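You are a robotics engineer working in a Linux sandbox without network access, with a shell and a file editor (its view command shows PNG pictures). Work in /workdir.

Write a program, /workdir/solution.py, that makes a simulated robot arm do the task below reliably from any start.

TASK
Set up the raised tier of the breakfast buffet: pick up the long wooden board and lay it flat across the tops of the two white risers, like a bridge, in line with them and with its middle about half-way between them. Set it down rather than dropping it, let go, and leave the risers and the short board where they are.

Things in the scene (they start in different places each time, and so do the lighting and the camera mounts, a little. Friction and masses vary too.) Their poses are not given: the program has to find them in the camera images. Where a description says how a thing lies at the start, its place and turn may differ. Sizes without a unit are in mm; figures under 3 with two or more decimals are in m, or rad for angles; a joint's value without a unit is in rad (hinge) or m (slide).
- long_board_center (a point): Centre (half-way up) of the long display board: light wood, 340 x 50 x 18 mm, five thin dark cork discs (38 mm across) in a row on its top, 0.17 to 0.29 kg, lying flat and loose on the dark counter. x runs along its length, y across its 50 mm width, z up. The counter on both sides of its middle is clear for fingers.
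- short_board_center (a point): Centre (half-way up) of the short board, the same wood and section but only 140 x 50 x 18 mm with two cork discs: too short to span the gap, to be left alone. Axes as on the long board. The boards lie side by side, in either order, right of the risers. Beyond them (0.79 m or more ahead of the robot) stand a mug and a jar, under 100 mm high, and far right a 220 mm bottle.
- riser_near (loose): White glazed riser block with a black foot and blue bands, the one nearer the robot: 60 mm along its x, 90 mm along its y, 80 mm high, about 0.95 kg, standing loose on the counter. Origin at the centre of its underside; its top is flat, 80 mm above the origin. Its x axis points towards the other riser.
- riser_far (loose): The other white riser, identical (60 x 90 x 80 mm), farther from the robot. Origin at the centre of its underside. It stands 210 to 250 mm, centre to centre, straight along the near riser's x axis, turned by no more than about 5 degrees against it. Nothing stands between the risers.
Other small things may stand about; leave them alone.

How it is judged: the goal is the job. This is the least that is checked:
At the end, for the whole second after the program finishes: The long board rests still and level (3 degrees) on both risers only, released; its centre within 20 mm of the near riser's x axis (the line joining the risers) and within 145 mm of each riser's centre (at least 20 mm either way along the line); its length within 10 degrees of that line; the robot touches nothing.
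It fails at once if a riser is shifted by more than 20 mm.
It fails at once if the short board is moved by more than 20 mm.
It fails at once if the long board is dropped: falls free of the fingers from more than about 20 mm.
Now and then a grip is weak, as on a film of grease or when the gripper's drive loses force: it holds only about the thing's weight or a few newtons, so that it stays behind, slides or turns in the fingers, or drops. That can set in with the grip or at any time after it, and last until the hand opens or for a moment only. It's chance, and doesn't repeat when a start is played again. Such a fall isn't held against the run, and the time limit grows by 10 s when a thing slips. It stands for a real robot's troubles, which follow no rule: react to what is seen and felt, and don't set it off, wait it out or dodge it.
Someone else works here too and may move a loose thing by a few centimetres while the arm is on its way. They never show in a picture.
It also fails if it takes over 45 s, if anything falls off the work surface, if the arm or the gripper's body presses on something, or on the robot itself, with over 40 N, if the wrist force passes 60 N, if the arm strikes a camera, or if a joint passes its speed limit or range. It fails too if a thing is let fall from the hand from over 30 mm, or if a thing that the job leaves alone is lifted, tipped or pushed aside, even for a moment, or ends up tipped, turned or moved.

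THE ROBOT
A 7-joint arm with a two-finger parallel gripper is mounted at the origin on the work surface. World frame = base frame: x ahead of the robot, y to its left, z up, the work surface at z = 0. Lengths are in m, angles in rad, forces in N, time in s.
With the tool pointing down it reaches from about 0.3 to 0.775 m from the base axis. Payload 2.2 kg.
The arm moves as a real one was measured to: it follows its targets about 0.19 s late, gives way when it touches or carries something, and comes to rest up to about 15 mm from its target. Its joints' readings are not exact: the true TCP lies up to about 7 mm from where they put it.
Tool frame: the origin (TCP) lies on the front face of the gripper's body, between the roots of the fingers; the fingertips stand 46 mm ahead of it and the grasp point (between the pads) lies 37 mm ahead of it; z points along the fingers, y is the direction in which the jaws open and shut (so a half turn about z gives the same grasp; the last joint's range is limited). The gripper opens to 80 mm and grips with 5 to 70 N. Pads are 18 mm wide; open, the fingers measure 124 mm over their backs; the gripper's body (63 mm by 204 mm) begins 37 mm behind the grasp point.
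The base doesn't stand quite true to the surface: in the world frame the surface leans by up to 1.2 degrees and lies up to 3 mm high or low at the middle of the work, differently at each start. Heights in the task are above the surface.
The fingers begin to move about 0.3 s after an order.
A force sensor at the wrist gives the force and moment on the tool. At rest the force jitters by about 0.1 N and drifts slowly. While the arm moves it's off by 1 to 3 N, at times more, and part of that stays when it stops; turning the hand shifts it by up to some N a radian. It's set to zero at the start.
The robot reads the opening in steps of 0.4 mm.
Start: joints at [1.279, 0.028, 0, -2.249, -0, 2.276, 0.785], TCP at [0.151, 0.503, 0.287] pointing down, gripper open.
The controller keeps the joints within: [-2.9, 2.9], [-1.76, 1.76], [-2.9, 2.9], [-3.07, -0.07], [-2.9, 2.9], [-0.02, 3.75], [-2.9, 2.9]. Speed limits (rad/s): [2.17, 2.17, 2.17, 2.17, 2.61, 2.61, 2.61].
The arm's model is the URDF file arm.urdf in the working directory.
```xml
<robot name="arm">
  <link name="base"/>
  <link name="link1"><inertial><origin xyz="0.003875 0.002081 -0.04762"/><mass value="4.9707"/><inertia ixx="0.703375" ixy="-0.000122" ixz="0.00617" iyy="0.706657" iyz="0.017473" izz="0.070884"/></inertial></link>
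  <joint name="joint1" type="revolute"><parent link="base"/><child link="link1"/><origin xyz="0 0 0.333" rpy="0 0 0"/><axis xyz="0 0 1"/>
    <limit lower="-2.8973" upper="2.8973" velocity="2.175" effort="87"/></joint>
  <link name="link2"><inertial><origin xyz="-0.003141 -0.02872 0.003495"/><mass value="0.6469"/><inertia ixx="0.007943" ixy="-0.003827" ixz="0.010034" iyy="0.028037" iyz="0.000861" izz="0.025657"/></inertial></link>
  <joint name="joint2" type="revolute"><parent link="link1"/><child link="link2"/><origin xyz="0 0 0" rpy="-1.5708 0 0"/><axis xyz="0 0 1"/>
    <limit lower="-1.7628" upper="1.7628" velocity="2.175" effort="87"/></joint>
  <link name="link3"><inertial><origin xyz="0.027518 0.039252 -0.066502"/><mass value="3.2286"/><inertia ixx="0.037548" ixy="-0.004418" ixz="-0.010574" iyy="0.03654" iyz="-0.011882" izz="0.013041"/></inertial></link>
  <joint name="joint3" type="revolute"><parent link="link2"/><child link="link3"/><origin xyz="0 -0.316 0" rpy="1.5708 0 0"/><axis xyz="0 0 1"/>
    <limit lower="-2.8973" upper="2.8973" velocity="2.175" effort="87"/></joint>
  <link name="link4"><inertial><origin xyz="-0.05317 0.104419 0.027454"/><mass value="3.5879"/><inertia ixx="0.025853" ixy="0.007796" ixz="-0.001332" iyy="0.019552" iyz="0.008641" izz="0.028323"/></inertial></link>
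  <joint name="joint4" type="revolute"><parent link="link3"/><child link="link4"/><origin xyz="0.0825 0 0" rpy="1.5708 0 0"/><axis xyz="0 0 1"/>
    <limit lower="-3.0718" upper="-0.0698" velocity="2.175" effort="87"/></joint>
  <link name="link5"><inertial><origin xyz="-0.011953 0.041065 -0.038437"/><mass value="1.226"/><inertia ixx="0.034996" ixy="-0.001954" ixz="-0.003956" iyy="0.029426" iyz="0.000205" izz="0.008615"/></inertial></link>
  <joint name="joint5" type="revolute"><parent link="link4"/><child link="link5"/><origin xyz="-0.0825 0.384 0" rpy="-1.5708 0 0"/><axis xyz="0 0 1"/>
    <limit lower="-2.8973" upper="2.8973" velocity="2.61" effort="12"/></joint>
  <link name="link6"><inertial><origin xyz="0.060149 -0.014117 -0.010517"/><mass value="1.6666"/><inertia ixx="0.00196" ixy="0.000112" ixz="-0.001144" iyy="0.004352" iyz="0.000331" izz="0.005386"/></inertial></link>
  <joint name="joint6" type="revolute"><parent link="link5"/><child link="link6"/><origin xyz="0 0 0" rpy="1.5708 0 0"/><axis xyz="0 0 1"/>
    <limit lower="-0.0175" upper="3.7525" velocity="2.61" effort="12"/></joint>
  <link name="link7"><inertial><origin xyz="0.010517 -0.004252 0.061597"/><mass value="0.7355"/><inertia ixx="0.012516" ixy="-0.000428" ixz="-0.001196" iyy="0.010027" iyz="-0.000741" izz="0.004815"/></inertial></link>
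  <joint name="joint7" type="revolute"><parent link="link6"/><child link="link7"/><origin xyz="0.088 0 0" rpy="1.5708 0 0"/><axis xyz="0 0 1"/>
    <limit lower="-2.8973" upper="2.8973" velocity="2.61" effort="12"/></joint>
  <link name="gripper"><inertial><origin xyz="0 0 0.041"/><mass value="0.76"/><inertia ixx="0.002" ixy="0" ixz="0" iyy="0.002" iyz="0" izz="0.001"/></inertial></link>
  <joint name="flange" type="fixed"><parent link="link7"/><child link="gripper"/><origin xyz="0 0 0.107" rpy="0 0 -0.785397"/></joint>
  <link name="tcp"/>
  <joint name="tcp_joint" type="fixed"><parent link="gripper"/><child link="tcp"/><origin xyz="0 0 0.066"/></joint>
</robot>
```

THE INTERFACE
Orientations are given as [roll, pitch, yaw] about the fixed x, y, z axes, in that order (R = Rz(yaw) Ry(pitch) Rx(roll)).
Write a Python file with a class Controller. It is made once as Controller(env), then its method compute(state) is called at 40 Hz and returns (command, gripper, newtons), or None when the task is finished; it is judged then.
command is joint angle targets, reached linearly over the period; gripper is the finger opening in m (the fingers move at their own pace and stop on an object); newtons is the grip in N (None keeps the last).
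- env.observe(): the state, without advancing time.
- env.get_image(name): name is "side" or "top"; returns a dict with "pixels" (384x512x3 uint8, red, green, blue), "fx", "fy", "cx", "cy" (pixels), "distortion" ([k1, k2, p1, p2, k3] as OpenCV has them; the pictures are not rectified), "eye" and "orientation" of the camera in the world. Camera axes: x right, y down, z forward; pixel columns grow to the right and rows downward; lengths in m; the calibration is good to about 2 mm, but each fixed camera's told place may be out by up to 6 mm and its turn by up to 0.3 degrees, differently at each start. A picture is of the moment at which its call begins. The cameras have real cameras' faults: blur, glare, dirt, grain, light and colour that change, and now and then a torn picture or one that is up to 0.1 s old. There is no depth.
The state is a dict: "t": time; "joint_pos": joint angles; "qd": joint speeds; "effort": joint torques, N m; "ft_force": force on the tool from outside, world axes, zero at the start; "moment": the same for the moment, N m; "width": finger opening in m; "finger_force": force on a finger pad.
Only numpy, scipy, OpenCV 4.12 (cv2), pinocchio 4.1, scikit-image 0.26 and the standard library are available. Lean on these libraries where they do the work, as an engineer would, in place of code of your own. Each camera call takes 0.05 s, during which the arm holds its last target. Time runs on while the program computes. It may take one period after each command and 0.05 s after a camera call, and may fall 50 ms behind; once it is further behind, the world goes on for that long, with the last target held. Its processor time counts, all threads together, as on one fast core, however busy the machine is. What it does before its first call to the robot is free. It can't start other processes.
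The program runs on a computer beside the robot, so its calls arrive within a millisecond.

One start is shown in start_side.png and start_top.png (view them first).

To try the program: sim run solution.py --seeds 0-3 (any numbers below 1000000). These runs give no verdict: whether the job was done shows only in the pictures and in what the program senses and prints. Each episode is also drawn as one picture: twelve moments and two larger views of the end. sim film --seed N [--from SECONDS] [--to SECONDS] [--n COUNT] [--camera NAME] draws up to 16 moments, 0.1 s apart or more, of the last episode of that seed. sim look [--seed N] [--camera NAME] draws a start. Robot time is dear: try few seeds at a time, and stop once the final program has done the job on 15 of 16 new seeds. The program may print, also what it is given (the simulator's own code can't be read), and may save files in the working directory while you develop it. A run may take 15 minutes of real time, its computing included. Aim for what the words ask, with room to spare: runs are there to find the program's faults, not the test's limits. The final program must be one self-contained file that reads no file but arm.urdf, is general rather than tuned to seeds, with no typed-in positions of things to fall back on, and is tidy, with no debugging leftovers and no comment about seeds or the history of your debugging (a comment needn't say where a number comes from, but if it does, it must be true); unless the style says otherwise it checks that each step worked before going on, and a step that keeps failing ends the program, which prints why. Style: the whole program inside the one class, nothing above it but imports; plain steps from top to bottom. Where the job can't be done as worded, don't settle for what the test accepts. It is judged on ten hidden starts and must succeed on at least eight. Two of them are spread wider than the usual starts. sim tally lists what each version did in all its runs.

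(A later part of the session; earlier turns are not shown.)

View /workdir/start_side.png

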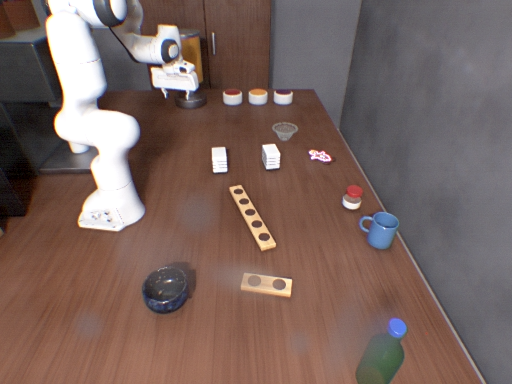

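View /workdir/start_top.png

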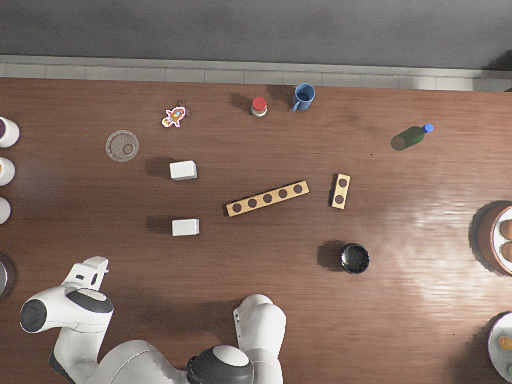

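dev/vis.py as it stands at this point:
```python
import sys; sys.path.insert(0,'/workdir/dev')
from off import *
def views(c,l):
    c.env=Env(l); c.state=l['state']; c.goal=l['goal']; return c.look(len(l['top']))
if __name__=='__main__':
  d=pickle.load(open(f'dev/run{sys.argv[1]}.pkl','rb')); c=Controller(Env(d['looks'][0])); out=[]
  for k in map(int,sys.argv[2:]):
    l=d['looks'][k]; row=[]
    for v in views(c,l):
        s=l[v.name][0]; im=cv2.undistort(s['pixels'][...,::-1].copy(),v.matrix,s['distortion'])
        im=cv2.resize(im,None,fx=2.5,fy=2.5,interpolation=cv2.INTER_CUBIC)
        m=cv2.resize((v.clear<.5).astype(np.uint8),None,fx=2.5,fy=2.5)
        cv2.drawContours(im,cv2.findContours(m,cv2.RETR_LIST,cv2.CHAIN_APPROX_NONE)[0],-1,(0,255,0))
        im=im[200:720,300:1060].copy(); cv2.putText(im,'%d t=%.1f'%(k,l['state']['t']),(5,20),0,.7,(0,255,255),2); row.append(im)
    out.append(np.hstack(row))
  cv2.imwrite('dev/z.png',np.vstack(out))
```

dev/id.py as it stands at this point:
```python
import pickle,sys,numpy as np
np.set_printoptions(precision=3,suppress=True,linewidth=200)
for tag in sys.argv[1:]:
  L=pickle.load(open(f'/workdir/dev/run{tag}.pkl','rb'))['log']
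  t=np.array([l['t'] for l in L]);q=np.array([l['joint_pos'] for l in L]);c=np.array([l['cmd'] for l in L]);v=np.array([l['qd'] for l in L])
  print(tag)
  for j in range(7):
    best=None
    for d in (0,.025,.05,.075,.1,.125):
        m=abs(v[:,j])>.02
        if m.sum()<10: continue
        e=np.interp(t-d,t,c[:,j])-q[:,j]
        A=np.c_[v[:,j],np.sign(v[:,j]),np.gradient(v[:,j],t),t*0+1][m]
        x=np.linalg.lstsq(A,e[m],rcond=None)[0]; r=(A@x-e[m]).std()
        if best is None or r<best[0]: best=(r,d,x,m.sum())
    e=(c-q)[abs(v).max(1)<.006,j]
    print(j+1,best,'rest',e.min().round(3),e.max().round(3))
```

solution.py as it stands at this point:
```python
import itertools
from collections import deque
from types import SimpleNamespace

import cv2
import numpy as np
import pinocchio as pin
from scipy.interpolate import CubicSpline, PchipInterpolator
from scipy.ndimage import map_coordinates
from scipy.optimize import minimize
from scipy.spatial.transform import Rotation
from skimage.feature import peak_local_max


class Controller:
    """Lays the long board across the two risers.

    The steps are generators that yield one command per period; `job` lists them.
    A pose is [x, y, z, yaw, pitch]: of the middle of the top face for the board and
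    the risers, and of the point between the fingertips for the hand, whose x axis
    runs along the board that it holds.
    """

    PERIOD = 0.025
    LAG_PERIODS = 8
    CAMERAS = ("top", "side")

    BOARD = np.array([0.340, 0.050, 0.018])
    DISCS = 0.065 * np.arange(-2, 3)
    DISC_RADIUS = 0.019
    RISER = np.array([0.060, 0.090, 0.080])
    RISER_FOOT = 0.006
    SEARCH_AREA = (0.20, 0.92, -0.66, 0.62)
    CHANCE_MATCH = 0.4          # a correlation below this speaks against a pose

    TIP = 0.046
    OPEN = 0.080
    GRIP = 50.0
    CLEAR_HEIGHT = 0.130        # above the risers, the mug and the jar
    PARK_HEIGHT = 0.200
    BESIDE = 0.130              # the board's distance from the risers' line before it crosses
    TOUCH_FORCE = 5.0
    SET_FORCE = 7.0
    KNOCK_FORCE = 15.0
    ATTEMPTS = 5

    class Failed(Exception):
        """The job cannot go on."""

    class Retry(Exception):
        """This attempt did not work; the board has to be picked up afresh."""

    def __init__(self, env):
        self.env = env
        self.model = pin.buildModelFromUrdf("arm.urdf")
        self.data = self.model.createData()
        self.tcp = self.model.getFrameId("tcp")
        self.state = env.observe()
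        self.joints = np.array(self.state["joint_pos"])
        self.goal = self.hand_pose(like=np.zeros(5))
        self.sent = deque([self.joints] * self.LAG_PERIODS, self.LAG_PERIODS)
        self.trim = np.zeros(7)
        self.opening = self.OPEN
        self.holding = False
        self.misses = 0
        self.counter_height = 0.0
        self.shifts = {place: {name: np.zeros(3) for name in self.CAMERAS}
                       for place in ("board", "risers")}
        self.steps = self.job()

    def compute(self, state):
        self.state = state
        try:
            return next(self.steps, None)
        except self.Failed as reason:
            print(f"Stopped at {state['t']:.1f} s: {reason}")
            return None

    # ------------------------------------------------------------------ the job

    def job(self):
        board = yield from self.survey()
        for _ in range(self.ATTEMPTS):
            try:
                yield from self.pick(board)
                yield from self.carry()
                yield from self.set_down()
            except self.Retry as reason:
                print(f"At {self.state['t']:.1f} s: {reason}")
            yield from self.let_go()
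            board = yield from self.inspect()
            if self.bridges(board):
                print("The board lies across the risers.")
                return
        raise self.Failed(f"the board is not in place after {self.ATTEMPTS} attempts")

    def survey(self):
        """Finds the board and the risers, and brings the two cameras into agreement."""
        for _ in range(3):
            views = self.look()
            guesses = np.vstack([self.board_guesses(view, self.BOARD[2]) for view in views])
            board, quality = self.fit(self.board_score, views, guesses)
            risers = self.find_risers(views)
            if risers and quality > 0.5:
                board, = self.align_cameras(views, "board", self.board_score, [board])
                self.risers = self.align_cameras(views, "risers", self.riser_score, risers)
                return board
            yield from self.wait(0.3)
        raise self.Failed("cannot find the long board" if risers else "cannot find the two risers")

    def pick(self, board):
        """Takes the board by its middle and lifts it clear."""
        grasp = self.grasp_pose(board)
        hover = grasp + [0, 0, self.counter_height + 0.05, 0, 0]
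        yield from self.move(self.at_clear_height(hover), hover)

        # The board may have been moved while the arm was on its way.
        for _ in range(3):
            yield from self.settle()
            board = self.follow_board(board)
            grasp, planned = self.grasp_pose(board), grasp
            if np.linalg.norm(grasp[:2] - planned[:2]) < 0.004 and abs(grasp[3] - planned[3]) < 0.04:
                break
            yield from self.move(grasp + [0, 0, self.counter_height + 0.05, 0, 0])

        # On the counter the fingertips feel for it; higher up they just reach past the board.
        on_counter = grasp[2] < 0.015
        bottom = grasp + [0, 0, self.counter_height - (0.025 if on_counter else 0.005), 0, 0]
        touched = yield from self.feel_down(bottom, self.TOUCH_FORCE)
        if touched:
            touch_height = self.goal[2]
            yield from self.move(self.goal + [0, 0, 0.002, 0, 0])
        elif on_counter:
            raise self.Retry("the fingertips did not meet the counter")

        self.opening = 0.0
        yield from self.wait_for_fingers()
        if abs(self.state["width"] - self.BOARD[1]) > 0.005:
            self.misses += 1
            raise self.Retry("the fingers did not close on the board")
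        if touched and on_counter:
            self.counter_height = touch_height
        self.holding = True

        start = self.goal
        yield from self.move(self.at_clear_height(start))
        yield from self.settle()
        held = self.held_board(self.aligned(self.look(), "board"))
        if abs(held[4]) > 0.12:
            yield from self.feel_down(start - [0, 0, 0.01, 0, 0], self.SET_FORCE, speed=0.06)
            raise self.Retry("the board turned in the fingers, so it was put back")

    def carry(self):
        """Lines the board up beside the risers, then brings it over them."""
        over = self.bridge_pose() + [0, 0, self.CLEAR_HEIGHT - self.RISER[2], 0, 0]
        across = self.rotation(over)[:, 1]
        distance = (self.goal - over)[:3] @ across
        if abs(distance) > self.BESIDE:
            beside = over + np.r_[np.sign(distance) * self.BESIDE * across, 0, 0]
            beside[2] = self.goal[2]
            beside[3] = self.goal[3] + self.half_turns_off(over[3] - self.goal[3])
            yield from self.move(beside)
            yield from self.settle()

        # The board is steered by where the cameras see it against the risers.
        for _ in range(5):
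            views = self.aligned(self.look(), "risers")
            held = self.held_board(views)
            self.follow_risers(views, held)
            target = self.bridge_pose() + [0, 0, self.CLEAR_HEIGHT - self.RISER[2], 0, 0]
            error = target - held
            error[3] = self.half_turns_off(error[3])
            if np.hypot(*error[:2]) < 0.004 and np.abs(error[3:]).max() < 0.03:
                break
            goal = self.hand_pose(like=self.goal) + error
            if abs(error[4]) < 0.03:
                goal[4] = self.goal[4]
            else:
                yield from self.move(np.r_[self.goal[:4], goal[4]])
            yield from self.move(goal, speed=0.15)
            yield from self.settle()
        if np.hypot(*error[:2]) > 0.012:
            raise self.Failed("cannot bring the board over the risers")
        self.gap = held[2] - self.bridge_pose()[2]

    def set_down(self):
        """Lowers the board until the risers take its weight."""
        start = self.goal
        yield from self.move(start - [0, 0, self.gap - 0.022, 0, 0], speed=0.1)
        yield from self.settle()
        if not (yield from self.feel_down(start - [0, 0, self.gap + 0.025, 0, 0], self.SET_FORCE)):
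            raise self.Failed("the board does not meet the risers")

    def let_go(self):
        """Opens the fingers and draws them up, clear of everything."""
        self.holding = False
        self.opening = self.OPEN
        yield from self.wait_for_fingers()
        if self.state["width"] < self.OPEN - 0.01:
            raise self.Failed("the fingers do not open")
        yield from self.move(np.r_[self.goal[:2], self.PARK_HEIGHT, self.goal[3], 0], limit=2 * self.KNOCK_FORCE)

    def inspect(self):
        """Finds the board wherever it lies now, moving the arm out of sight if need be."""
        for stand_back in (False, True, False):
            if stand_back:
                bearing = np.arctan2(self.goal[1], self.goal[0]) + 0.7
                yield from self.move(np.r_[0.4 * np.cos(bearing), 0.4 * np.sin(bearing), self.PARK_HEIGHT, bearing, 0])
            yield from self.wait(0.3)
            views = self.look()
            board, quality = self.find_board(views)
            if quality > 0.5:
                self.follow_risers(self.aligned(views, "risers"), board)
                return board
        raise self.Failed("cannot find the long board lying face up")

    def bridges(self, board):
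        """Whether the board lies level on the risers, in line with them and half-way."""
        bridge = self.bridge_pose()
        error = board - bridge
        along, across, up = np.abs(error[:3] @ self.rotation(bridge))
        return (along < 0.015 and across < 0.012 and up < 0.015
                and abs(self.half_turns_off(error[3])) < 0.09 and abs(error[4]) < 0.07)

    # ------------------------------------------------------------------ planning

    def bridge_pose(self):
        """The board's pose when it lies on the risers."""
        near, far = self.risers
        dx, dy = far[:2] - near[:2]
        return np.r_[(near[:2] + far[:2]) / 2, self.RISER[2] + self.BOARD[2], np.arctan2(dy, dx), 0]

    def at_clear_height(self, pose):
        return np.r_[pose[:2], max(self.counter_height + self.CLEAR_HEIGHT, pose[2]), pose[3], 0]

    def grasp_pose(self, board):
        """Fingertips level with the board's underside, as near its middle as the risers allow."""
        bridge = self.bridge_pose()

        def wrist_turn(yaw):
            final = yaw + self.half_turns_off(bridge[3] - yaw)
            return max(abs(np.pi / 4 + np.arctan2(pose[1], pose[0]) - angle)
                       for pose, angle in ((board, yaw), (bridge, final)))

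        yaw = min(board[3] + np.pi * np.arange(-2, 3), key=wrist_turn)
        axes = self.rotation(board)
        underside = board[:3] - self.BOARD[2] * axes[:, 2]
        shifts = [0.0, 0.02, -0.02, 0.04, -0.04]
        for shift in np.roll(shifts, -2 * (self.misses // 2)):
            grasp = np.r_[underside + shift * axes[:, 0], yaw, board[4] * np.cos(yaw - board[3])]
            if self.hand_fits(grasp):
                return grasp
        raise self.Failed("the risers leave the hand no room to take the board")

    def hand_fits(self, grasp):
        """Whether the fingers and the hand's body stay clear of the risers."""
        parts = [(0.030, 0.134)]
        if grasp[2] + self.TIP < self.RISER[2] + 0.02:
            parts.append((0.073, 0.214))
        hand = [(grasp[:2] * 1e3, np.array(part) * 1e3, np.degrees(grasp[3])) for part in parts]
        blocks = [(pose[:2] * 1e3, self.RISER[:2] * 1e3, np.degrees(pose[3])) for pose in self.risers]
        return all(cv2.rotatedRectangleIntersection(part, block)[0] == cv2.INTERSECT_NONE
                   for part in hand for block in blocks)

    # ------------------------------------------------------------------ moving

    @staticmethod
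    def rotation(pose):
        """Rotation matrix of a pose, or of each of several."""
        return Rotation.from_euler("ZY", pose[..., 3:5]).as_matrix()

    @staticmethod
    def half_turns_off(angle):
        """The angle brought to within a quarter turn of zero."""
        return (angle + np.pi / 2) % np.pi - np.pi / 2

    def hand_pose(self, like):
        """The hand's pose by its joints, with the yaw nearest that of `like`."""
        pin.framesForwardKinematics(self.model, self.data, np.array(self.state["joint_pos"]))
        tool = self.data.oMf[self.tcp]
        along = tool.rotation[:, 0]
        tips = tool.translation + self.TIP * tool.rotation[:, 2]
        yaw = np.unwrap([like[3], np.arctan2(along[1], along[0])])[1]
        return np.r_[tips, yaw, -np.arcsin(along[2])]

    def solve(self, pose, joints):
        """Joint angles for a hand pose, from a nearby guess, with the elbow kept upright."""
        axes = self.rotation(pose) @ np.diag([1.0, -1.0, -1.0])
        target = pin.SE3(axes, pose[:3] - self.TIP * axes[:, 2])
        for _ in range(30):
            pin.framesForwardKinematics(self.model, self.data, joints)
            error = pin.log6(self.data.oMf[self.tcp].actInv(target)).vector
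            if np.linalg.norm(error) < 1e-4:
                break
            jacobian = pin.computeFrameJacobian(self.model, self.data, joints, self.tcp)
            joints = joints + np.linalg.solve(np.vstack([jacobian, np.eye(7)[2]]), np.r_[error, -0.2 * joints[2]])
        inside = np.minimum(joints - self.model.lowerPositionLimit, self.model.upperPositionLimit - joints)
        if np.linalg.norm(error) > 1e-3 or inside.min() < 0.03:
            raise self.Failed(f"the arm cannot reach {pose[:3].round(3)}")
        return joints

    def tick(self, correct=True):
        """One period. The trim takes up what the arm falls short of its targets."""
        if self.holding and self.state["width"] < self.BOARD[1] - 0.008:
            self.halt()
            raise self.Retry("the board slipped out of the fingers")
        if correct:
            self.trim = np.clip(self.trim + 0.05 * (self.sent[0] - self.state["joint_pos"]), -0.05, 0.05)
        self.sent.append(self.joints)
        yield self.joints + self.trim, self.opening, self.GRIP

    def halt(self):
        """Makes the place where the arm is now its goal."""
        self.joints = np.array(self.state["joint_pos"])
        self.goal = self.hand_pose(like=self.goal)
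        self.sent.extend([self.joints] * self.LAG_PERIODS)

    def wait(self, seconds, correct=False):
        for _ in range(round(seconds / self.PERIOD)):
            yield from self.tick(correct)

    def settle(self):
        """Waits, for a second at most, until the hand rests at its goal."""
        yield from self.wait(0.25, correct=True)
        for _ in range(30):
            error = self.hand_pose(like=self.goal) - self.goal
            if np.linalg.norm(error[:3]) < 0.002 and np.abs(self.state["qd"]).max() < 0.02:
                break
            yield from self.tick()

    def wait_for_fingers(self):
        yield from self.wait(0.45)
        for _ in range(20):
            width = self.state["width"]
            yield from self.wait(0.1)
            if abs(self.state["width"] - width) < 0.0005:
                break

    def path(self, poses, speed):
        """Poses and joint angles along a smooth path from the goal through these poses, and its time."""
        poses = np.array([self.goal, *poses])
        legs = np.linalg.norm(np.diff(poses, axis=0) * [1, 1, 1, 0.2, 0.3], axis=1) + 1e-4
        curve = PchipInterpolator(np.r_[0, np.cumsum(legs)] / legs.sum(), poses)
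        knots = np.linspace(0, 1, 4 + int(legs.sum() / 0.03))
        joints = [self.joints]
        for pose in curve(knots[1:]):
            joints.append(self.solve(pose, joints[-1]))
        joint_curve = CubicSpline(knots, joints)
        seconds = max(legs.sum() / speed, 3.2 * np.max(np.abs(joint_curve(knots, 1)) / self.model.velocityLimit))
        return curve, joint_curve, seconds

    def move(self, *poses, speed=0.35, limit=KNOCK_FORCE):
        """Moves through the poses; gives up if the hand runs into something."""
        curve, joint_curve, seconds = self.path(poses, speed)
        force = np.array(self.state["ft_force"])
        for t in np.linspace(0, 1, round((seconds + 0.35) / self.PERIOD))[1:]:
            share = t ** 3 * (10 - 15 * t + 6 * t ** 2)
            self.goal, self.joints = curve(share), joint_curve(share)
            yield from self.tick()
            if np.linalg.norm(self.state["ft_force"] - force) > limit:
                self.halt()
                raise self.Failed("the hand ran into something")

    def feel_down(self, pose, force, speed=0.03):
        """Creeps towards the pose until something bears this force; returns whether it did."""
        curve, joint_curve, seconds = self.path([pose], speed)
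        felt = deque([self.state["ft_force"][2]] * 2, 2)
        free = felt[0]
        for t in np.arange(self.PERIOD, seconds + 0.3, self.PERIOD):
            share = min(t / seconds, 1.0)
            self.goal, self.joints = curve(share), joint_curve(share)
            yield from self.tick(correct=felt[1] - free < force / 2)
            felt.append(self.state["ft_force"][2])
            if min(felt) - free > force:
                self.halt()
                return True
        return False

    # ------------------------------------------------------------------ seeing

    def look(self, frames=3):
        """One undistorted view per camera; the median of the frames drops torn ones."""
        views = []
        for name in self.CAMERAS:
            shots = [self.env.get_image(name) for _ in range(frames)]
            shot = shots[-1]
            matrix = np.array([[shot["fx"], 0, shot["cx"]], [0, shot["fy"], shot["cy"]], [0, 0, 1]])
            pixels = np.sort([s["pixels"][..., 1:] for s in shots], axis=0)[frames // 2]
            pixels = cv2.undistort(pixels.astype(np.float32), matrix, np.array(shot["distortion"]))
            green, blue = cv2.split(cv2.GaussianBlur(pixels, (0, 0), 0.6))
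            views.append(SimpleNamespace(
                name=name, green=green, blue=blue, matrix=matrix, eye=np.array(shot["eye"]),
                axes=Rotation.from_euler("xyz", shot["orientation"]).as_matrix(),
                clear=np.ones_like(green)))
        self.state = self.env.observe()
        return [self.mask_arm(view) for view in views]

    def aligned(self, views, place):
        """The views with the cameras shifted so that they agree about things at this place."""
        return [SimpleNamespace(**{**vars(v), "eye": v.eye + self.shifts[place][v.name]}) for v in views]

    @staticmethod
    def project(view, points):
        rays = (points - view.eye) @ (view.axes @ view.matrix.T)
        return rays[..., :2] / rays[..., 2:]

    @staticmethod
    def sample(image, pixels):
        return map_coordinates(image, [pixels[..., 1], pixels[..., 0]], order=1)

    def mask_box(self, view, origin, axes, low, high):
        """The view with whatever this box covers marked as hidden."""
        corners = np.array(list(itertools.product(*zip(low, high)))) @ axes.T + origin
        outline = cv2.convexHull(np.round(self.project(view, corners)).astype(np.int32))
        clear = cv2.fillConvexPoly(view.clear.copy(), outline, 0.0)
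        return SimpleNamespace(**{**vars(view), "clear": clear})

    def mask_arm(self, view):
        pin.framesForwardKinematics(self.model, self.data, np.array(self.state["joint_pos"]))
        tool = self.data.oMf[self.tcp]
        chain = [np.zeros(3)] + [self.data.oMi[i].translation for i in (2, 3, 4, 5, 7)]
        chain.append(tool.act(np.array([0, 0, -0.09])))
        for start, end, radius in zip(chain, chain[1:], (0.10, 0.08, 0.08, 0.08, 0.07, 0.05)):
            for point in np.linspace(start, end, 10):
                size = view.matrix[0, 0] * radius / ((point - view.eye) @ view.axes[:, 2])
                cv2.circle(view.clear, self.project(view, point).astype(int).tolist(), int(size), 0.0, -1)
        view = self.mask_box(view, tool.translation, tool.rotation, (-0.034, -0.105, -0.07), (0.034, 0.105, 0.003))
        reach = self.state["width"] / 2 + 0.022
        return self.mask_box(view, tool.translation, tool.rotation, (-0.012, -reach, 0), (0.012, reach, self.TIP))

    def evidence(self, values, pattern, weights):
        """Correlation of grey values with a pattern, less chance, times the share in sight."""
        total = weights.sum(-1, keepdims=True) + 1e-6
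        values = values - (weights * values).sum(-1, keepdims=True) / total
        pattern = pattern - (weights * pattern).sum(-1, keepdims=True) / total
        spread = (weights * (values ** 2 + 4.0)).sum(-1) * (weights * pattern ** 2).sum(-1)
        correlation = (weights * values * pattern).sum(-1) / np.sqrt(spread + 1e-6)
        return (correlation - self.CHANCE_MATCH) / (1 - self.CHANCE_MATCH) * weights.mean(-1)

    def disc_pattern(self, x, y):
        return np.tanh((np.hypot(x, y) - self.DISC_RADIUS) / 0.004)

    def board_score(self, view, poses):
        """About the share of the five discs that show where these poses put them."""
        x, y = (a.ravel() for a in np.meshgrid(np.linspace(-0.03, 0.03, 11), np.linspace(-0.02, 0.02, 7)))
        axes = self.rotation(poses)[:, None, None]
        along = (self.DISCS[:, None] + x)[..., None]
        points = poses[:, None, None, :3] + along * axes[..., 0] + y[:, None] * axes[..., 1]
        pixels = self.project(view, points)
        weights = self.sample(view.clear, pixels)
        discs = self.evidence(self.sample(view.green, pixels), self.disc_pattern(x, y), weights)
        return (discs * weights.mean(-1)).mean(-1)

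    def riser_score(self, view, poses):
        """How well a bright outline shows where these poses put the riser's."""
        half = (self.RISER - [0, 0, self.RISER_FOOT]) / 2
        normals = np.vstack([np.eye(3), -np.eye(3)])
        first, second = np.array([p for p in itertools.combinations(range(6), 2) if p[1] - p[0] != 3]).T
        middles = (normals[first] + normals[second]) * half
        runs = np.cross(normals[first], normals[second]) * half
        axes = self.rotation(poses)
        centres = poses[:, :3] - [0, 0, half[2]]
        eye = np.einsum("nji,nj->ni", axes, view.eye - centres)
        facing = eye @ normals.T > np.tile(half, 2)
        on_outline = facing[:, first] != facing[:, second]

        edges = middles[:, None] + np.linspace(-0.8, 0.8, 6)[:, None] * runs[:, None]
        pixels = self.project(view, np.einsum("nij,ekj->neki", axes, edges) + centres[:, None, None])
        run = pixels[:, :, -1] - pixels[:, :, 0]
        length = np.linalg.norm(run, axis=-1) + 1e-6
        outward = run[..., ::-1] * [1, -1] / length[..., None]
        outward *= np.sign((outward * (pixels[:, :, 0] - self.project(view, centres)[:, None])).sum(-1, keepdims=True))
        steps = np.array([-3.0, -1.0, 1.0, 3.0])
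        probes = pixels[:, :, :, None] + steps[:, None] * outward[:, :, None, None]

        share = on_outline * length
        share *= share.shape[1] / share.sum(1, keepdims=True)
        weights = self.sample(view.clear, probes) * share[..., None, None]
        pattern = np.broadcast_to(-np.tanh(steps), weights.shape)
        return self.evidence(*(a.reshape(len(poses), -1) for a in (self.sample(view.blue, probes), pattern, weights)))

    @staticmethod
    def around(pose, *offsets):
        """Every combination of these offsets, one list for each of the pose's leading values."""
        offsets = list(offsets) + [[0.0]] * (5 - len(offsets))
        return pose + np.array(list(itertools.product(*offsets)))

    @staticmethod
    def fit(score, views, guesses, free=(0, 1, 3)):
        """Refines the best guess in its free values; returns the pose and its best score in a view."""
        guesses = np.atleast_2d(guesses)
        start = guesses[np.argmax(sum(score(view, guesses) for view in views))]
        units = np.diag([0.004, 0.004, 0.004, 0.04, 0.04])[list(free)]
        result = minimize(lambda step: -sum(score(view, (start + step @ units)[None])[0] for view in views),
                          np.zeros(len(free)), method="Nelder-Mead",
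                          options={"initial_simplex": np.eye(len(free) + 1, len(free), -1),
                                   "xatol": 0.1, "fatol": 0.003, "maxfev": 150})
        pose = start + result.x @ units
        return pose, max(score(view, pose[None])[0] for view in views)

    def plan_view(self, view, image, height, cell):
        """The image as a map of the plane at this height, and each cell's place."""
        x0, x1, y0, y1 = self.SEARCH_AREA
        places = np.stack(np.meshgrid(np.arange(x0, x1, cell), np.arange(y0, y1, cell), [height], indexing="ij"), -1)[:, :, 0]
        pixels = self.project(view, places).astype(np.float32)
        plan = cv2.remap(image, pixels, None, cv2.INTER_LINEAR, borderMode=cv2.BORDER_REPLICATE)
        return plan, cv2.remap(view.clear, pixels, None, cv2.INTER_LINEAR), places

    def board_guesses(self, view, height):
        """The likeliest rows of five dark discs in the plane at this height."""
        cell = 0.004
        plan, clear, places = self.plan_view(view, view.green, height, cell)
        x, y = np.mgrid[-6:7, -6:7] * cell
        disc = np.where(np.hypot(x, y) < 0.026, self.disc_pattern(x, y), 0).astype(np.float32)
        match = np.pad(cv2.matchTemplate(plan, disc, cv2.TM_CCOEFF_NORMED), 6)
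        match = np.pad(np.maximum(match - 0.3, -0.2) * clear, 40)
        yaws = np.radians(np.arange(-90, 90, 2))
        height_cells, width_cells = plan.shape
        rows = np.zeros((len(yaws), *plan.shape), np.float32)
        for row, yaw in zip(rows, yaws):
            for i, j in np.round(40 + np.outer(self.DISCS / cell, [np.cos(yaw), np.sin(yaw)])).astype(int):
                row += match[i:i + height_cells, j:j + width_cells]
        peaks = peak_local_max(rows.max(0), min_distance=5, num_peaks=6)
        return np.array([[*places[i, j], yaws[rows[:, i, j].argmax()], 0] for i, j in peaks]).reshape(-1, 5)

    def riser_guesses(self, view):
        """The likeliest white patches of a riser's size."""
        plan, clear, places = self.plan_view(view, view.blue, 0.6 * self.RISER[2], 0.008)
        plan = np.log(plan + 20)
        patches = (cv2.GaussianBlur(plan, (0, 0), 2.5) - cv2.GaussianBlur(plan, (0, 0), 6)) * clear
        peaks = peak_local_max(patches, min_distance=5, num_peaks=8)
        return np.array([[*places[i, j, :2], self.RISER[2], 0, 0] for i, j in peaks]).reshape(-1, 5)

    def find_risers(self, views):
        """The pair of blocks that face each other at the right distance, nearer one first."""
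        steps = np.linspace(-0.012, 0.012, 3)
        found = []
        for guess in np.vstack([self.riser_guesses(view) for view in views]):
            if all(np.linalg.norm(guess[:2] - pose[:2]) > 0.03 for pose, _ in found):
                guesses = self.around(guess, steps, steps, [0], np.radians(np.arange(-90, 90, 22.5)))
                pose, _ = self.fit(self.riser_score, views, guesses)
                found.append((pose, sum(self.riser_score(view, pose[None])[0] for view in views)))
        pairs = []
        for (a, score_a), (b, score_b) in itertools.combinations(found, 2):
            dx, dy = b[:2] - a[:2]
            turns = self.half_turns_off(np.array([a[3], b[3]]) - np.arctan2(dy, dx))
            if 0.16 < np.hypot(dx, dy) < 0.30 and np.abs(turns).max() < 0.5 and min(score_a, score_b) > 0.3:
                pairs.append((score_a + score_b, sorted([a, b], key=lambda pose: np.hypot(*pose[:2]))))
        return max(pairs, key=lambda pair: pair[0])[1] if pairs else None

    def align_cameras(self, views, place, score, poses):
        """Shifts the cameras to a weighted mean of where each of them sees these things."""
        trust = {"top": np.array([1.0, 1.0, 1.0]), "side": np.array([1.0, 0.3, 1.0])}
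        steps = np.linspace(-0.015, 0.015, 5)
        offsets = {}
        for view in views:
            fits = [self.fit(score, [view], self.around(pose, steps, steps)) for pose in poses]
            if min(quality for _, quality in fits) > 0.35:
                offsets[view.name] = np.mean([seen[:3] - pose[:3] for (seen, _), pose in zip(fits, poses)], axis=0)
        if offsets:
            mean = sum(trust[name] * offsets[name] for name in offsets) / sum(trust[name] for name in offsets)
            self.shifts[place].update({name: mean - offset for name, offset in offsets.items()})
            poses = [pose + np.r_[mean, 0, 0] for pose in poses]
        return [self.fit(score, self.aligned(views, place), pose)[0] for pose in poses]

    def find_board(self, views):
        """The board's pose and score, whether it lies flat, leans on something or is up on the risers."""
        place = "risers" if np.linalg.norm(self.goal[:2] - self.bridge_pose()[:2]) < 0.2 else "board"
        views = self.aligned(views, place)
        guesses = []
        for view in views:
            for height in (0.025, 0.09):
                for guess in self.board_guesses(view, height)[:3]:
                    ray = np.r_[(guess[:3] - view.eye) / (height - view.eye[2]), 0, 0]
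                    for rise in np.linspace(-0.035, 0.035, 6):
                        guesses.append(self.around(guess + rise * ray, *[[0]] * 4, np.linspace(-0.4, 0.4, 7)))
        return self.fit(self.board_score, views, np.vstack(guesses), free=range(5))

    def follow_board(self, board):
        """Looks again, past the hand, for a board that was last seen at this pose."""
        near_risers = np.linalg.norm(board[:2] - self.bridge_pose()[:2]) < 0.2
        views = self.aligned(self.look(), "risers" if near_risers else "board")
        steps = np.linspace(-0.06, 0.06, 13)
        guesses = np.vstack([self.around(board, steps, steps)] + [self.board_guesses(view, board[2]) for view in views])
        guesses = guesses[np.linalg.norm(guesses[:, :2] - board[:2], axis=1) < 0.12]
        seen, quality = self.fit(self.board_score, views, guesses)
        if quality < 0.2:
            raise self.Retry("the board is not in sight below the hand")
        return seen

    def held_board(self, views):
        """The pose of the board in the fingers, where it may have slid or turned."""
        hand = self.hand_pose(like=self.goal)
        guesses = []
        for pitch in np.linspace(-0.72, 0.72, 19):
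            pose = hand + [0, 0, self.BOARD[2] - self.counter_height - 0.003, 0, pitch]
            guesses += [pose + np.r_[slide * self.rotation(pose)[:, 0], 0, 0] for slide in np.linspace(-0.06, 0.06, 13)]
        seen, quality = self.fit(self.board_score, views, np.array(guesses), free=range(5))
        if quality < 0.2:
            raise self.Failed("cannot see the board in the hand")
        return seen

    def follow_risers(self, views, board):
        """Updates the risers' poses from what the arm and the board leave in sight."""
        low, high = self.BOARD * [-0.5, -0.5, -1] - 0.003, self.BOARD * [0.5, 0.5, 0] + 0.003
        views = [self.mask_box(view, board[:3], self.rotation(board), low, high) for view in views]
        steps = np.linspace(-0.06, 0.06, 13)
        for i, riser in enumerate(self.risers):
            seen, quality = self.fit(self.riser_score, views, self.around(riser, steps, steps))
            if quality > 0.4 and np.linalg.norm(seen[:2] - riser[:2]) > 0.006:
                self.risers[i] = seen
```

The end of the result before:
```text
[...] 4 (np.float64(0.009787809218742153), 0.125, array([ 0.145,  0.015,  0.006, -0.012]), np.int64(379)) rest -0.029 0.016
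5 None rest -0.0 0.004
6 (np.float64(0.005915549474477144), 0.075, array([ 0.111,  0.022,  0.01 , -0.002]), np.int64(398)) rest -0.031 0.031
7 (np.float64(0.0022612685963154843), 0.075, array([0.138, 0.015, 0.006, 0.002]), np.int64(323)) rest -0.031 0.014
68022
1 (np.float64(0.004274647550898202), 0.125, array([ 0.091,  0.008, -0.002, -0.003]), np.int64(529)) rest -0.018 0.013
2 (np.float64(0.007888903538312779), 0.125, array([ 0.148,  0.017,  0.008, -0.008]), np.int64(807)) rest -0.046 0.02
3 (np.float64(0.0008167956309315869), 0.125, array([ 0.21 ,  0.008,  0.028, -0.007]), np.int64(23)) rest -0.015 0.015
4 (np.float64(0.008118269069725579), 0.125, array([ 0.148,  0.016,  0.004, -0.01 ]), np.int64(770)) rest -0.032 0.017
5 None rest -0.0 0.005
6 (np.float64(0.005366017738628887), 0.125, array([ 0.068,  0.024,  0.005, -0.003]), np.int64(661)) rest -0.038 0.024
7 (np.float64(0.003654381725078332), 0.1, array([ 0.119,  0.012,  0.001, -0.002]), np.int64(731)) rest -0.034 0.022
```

```bash
cd /workdir; python3 - <<'E'
import re
s=open('solution.py').read()
def method(name,new):
    global s
    m=re.search(r'(    @staticmethod\n)?    def %s\(.*?\n(?=\n    (def |@static|# ---)|\Z)'%name,s,re.S)
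    s=s[:m.start()]+new.lstrip('\n')+s[m.end():]
def rep(a,b):
    global s
    assert s.count(a)==1,(a,s.count(a)); s=s.replace(a,b)
rep('''    LAG_PERIODS = 8
    CAMERAS = ("top", "side")
''','''    CAMERAS = ("top", "side")

    # Targets lead the wanted joint angles by enough to overcome friction and part of the lag.
    FRICTION = np.array([0.009, 0.015, 0.009, 0.013, 0.010, 0.019, 0.012])
    LEAD = np.array([0.09, 0.13, 0.13, 0.14, 0.09, 0.07, 0.09])
    LAG_PERIODS = 5

    # The arm's outline: joint, both ends in that joint's frame, radius.
    CAPSULES = (
        (1, (0, 0, -0.33), (0, 0, 0), 0.09),
        (2, (0, 0, -0.06), (0, 0, 0.06), 0.075),
        (3, (0, 0, -0.32), (0, 0, -0.07), 0.075),
        (4, (0, 0, -0.06), (0, 0, 0.06), 0.075),
        (4, (0, 0, 0.02), (-0.08, 0.12, 0), 0.075),
        (5, (0, 0, -0.27), (0, 0.01, -0.20), 0.065),
        (5, (0, 0.03, -0.20), (0, 0.085, -0.08), 0.05),
        (5, (0, 0.08, -0.08), (0, 0.08, 0), 0.05),
        (5, (0, 0.07, 0), (0, -0.01, 0), 0.06),
        (6, (0, 0, 0), (0.088, 0, 0), 0.055),
        (7, (0, 0, -0.04), (0, 0, 0.09), 0.052),
        (7, (0, 0, 0.08), (0.04, 0.04, 0.08), 0.04),
    )
''')
rep("CHANCE_MATCH = 0.4 ","CHANCE_MATCH = 0.5 ")
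rep("        self.trim = np.zeros(7)\n","        self.push = np.zeros(7)\n        self.trim = np.zeros(7)\n")
rep('''                print(f"At {self.state['t']:.1f} s: {reason}")
''','''                print(f"At {self.state['t']:.1f} s: {reason}")
                yield from self.put_back()
''')
method('pick','''
    def pick(self, board):
        """Takes the board by its middle and lifts it clear."""
        grasp = self.grasp_pose(board)
        hover = self.raised(grasp, self.counter_height + self.HOVER)
        yield from self.move(self.swing_towards(hover), self.at_clear_height(hover), hover)

        # The board may have been moved while the arm was on its way.
        for _ in range(3):
            yield from self.settle()
            board = self.follow_board(board)
            grasp, planned = self.grasp_pose(board), grasp
            if np.linalg.norm(grasp[:2] - planned[:2]) < 0.005 and abs(grasp[3] - planned[3]) < 0.04:
                break
            yield from self.move(self.raised(grasp, self.counter_height + self.HOVER))

        # On the counter the fingertips feel for it; higher up they just reach past the board.
        on_counter = grasp[2] < 0.015
        bottom = self.raised(grasp, self.counter_height - (0.025 if on_counter else 0.005))
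        touched = yield from self.feel_down(bottom, self.TOUCH_FORCE)
        touch_height = self.goal[2]
        if touched:
            yield from self.move(self.raised(self.goal, 0.002))
        elif on_counter:
            raise self.Retry("the fingertips did not meet the counter")

        self.opening = 0.0
        yield from self.wait_for_fingers()
        if abs(self.state["width"] - self.BOARD[1]) > 0.005:
            self.misses += 1
            raise self.Retry("the fingers did not close on the board")
        if touched and on_counter:
            self.counter_height = touch_height
        self.holding = True

        yield from self.move(self.at_clear_height(self.goal), speed=0.2)
        yield from self.settle()
        views = self.look()
        held = self.held_board(self.aligned(views, self.place_of(self.goal)))
        if abs(held[4]) > 0.2:
            raise self.Retry("the board turned in the fingers")
        self.follow_risers(self.aligned(views, "risers"), held)
''')
method('carry','''
    def carry(self):
        """Lines the board up beside the risers, then brings it over them."""
        bridge = self.bridge_pose()
        across = self.rotation(bridge)[:, 1]
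        distance = (self.goal - bridge)[:3] @ across
        if abs(distance) > self.BESIDE:
            beside = bridge[:2] + np.sign(distance) * self.BESIDE * across[:2]
            yaw = self.goal[3] + self.half_turns_off(bridge[3] - self.goal[3])
            yield from self.move(np.r_[beside, self.goal[2], yaw, 0])
            yield from self.settle()

        # The board is steered by where the cameras see it against the risers.
        for _ in range(5):
            views = self.aligned(self.look(), "risers")
            held = self.held_board(views)
            self.follow_risers(views, held)
            error = self.bridge_pose() - held
            error[3] = self.half_turns_off(error[3])
            self.gap = -error[2]
            if np.hypot(*error[:2]) < 0.006 and np.abs(error[3:]).max() < 0.04:
                return
            goal = self.hand_pose(like=self.goal) + self.raised(error, self.CLEAR_HEIGHT - self.RISER[2])
            if abs(goal[4]) > 0.4:
                raise self.Retry("the board turned in the fingers")
            if abs(error[4]) < 0.03:
                goal[4] = self.goal[4]
            else:
                yield from self.move(np.r_[self.goal[:4], goal[4]])
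            yield from self.move(goal, speed=0.15)
            yield from self.settle()
        raise self.Retry("the board does not come to rest over the risers")
''')
method('set_down','''
    def set_down(self):
        """Lowers the board until the risers take its weight."""
        resting = self.raised(self.goal, -self.gap)
        yield from self.move(self.raised(resting, 0.02), speed=0.1)
        yield from self.wait(0.15)
        if not (yield from self.feel_down(self.raised(resting, -0.025), self.SET_FORCE)):
            raise self.Retry("the board does not meet the risers")

    def put_back(self):
        """If the fingers still have the board, lowers it onto whatever is below."""
        if self.holding:
            self.holding = False
            yield from self.wait_for_fingers()
            if self.state["width"] > self.BOARD[2] / 2:
                floor = np.r_[self.goal[:2], self.counter_height - 0.025, self.goal[3], 0]
                yield from self.feel_down(floor, self.SET_FORCE, speed=0.06)
''')
method('let_go','''
    def let_go(self):
        """Opens the fingers, draws them up and swings the arm out of the cameras' way."""
        self.holding = False
        self.opening = self.OPEN
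        yield from self.wait_for_fingers()
        if self.state["width"] < self.OPEN - 0.01:
            raise self.Failed("the fingers do not open")
        bearing = np.arctan2(self.goal[1], self.goal[0]) + 0.55
        clear = self.raised(self.goal, max(0.07, self.CLEAR_HEIGHT - self.goal[2]))
        aside = np.r_[0.45 * np.cos(bearing), 0.45 * np.sin(bearing), self.PARK_HEIGHT, self.goal[3] + 0.55, 0]
        try:
            yield from self.move(clear, speed=0.2)
            yield from self.move(aside)
        except self.Retry as reason:
            raise self.Failed(f"cannot draw back: {reason}") from None
''')
method('inspect','''
    def inspect(self):
        """Finds the board wherever it lies now."""
        for _ in range(3):
            yield from self.wait(0.2)
            views = self.look()
            board, quality = self.find_board(views)
            if quality > 0.45:
                self.follow_risers(self.aligned(views, "risers"), board)
                return board
        raise self.Failed("cannot find the long board lying face up")
''')
method('at_clear_height','''
    def place_of(self, pose):
        return "risers" if np.linalg.norm(pose[:2] - self.bridge_pose()[:2]) < 0.2 else "board"

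    @staticmethod
    def raised(pose, height):
        return pose + [0, 0, height, 0, 0]

    def at_clear_height(self, pose):
        return np.r_[pose[:2], max(self.counter_height + self.CLEAR_HEIGHT, pose[2]), pose[3], 0]

    def swing_towards(self, pose):
        """The half-way point to a pose, on an arc about the base."""
        middle = (self.goal + pose) / 2
        middle[:2] *= (np.hypot(*self.goal[:2]) + np.hypot(*pose[:2])) / 2 / np.hypot(*middle[:2])
        middle[2] = self.PARK_HEIGHT
        return middle
''')
rep("    PARK_HEIGHT = 0.200\n","    PARK_HEIGHT = 0.220\n    HOVER = 0.050\n")
method('tick','''
    def tick(self, correct=True):
        """One period. The push overcomes friction; the trim takes up what error is left."""
        if self.holding and self.state["width"] < self.BOARD[1] - 0.008:
            self.halt()
            raise self.Retry("the board slipped out of the fingers")
        step = self.joints - self.sent[-1]
        self.push += 30 * step
        if correct:
            error = self.sent[0] - self.state["joint_pos"]
            stuck = (np.abs(self.state["qd"]) < 0.01) & (np.abs(error) > 0.002)
            slow = np.abs(self.joints - self.sent[0]) < 0.015
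            self.push += 0.5 * error * stuck
            self.trim = np.clip(self.trim + 0.06 * error * slow, -0.05, 0.05)
        self.push = np.clip(self.push, -self.FRICTION, self.FRICTION)
        self.sent.append(self.joints)
        yield self.joints + self.LEAD * step / self.PERIOD + self.push + self.trim, self.opening, self.GRIP
''')
rep('''raise self.Failed("the hand ran into something")''','''raise self.Retry("the hand ran into something")''')
rep('''raise self.Failed("cannot see the board in the hand")''','''raise self.Retry("cannot see the board in the hand")''')
rep('''for a second at most, until the hand rests at its goal."""
        yield from self.wait(0.25, correct=True)''','''for a second at most, until the hand rests at its goal."""
        yield from self.wait(0.15, correct=True)''')
rep('''np.linalg.norm(error[:3]) < 0.002 and np.abs(self.state["qd"]).max() < 0.02''','''np.linalg.norm(error[:3]) < 0.003 and np.abs(self.state["qd"]).max() < 0.02''')
method('mask_arm','''
    def mask_arm(self, view):
        pin.framesForwardKinematics(self.model, self.data, np.array(self.state["joint_pos"]))
        for joint, start, end, radius in self.CAPSULES:
            frame = self.data.oMi[joint]
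            points = np.linspace(start, end, 8) @ frame.rotation.T + frame.translation
            sizes = view.matrix[0, 0] * radius / ((points - view.eye) @ view.axes[:, 2])
            for centre, size in zip(np.round(self.project(view, points)).astype(int), sizes):
                cv2.circle(view.clear, centre.tolist(), round(size), 0.0, -1)
        tool = self.data.oMf[self.tcp]
        view = self.mask_box(view, tool.translation, tool.rotation, (-0.03, -0.105, -0.07), (0.03, 0.105, 0.002))
        inner = self.state["width"] / 2
        for y in (inner, -inner - 0.022):
            view = self.mask_box(view, tool.translation, tool.rotation, (-0.012, y, 0), (0.012, y + 0.022, self.TIP))
        return view
''')
method('fit','''
    @staticmethod
    def fit(score, views, guesses, free=(0, 1, 3), stiffness=0.0):
        """Refines the best guess in its free values; returns the pose and its best score in a view.

        Some stiffness keeps it near the guess in directions that the views cannot tell apart.
        """
        guesses = np.atleast_2d(guesses)
        start = guesses[np.argmax(sum(score(view, guesses) for view in views))]
        units = np.diag([0.004, 0.004, 0.004, 0.04, 0.04])[list(free)]

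        def cost(step):
            return stiffness * step @ step - sum(score(view, (start + step @ units)[None])[0] for view in views)

        result = minimize(cost, np.zeros(len(free)), method="Nelder-Mead",
                          options={"initial_simplex": np.eye(len(free) + 1, len(free), -1),
                                   "xatol": 0.1, "fatol": 0.003, "maxfev": 150})
        pose = start + result.x @ units
        return pose, max(score(view, pose[None])[0] for view in views)

    @staticmethod
    def gain(score, views, new, old):
        """How much better the new pose explains the views than the old one."""
        return sum(np.diff(score(view, np.array([old, new])))[0] for view in views)
''')
rep('''        place = "risers" if np.linalg.norm(self.goal[:2] - self.bridge_pose()[:2]) < 0.2 else "board"
        views = self.aligned(views, place)
''','')
rep('''        return self.fit(self.board_score, views, np.vstack(guesses), free=range(5))
''','''        board, _ = self.fit(self.board_score, views, np.vstack(guesses), free=range(5))
        views = self.aligned(views, self.place_of(board))
        board, quality = self.fit(self.board_score, views, board, free=range(5))
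        level, _ = self.fit(self.board_score, views, np.r_[board[:4], 0], free=range(4))
        return (board if self.gain(self.board_score, views, board, level) > 0.04 else level), quality
''')
method('follow_board','''
    def follow_board(self, board):
        """Looks again, past the hand, for a board that was last seen at this pose."""
        views = self.aligned(self.look(), self.place_of(board))
        still, still_quality = self.fit(self.board_score, views, board, stiffness=0.005)
        steps = np.linspace(-0.06, 0.06, 13)
        guesses = np.vstack([self.around(board, steps, steps)] + [self.board_guesses(view, board[2]) for view in views])
        guesses = guesses[np.linalg.norm(guesses[:, :2] - board[:2], axis=1) < 0.12]
        moved, _ = self.fit(self.board_score, views, guesses)

        # With part of the row hidden, a match may be one disc out.
        along = np.r_[self.rotation(moved)[:, 0], 0, 0]
        moved, quality = self.fit(self.board_score, views, moved + np.outer(self.DISCS[1:4], along))
        if max(quality, still_quality) < 0.15:
            raise self.Retry("the board is not in sight below the hand")
        return moved if self.gain(self.board_score, views, moved, still) > 0.05 else still
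''')
method('held_board','''
    def held_board(self, views):
        """The pose of the board in the fingers, where it may have slid or turned."""
        hand = self.raised(self.hand_pose(like=self.goal), self.BOARD[2] - self.counter_height - 0.002)
        poses = self.around(hand, [0], [0], [-0.008, 0, 0.008], [0], np.linspace(-0.72, 0.72, 19))
        along = np.pad(self.rotation(poses)[..., 0], ((0, 0), (0, 2)))
        guesses = np.vstack([poses + slide * along for slide in np.linspace(-0.05, 0.05, 11)])
        moved, quality = self.fit(self.board_score, views, guesses, free=(0, 1, 2, 4), stiffness=0.003)
        firm, firm_quality = self.fit(self.board_score, views, hand, free=(0, 1, 2, 4), stiffness=0.003)
        if max(quality, firm_quality) < 0.15:
            raise self.Retry("cannot see the board in the hand")
        return moved if self.gain(self.board_score, views, moved, firm) > 0.05 else firm
''')
rep('''            if quality > 0.4 and np.linalg.norm(seen[:2] - riser[:2]) > 0.006:
''','''            shifted = np.linalg.norm(seen[:2] - riser[:2]) > 0.006
            if shifted and quality > 0.4 and self.gain(self.riser_score, views, seen, riser) > 0.25:
''')
open('solution.py','w').write(s)
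E
cat > dev/t2.py <<'E'
import sys; sys.path.insert(0,'/workdir/dev')
from vis import *
for tag,b,ch,fo,he in (('68022',[.408,-.258,.018,-1.179,0],.004,(1,2,3),(4,5,6,7)),('79540',[.588,-.087,.018,-1.463,0],.003,(1,),(2,3,4,5,6))):
  d=pickle.load(open(f'dev/run{tag}.pkl','rb')); c=Controller(Env(d['looks'][0])); c.shifts=d['shifts']; c.risers=d['risers']; c.counter_height=ch; b=np.array(b)
  for k in fo:
    views(c,d['looks'][k]); t=time.time(); r=c.follow_board(b); t=time.time()-t;v=c.aligned(views(c,d['looks'][k]),'board'); al=np.r_[c.rotation(r)[:,0],0,0]
    print(r-b,[c.board_score(x,r+np.outer(c.DISCS[1:4],al)) for x in v],t)
  for k in he:
    v=c.aligned(views(c,d['looks'][k]),c.place_of(d['looks'][k]['goal'])); t=time.time(); r=c.held_board(v); print('held',r-c.hand_pose(c.goal),[c.board_score(x,r[None]) for x in v],time.time()-t)
E
python3 dev/t2.py; python3 dev/vis.py 68022 1 5 8
```

View /workdir/dev/z.png

```text
[ 0.     0.     0.    -0.002  0.   ] [array([-0.055,  0.005, -0.075]), array([0.359, 0.552, 0.546])] 0.1307206153869629
[-0.    -0.     0.     0.003  0.   ] [array([0.151, 0.214, 0.03 ]), array([0.18 , 0.367, 0.36 ])] 0.11714053153991699
[-0.001  0.     0.     0.006  0.   ] [array([-0.065,  0.004, -0.071]), array([0.36 , 0.55 , 0.549])] 0.12231111526489258
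held [ 0.004 -0.     0.012  0.    -0.053] [array([0.008]), array([0.222])] 0.09527707099914551
held [-0.053  0.023  0.015  0.    -0.001] [array([0.078]), array([0.503])] 0.09634995460510254
held [ 0.004  0.008  0.011  0.    -0.001] [array([0.023]), array([0.334])] 0.10827827453613281
held [0.004 0.007 0.011 0.    0.001] [array([0.004]), array([0.322])] 0.10665345191955566
[ 0.001 -0.     0.    -0.001  0.   ] [array([-0.14 ,  0.185,  0.139]), array([0.418, 0.613, 0.564])] 0.1269533634185791
held [0.003 0.001 0.012 0.    0.006] [array([0.178]), array([0.452])] 0.09409117698669434
held [-0.002  0.007  0.01   0.    -0.007] [array([0.153]), array([0.579])] 0.08969807624816895
held [-0.003  0.008  0.01   0.    -0.002] [array([0.201]), array([0.531])] 0.09332060813903809
held [-0.003  0.009  0.01   0.    -0.004] [array([0.191]), array([0.536])] 0.10006380081176758
held [-0.003  0.007  0.011  0.    -0.006] [array([0.175]), array([0.51])] 0.10520243644714355
```

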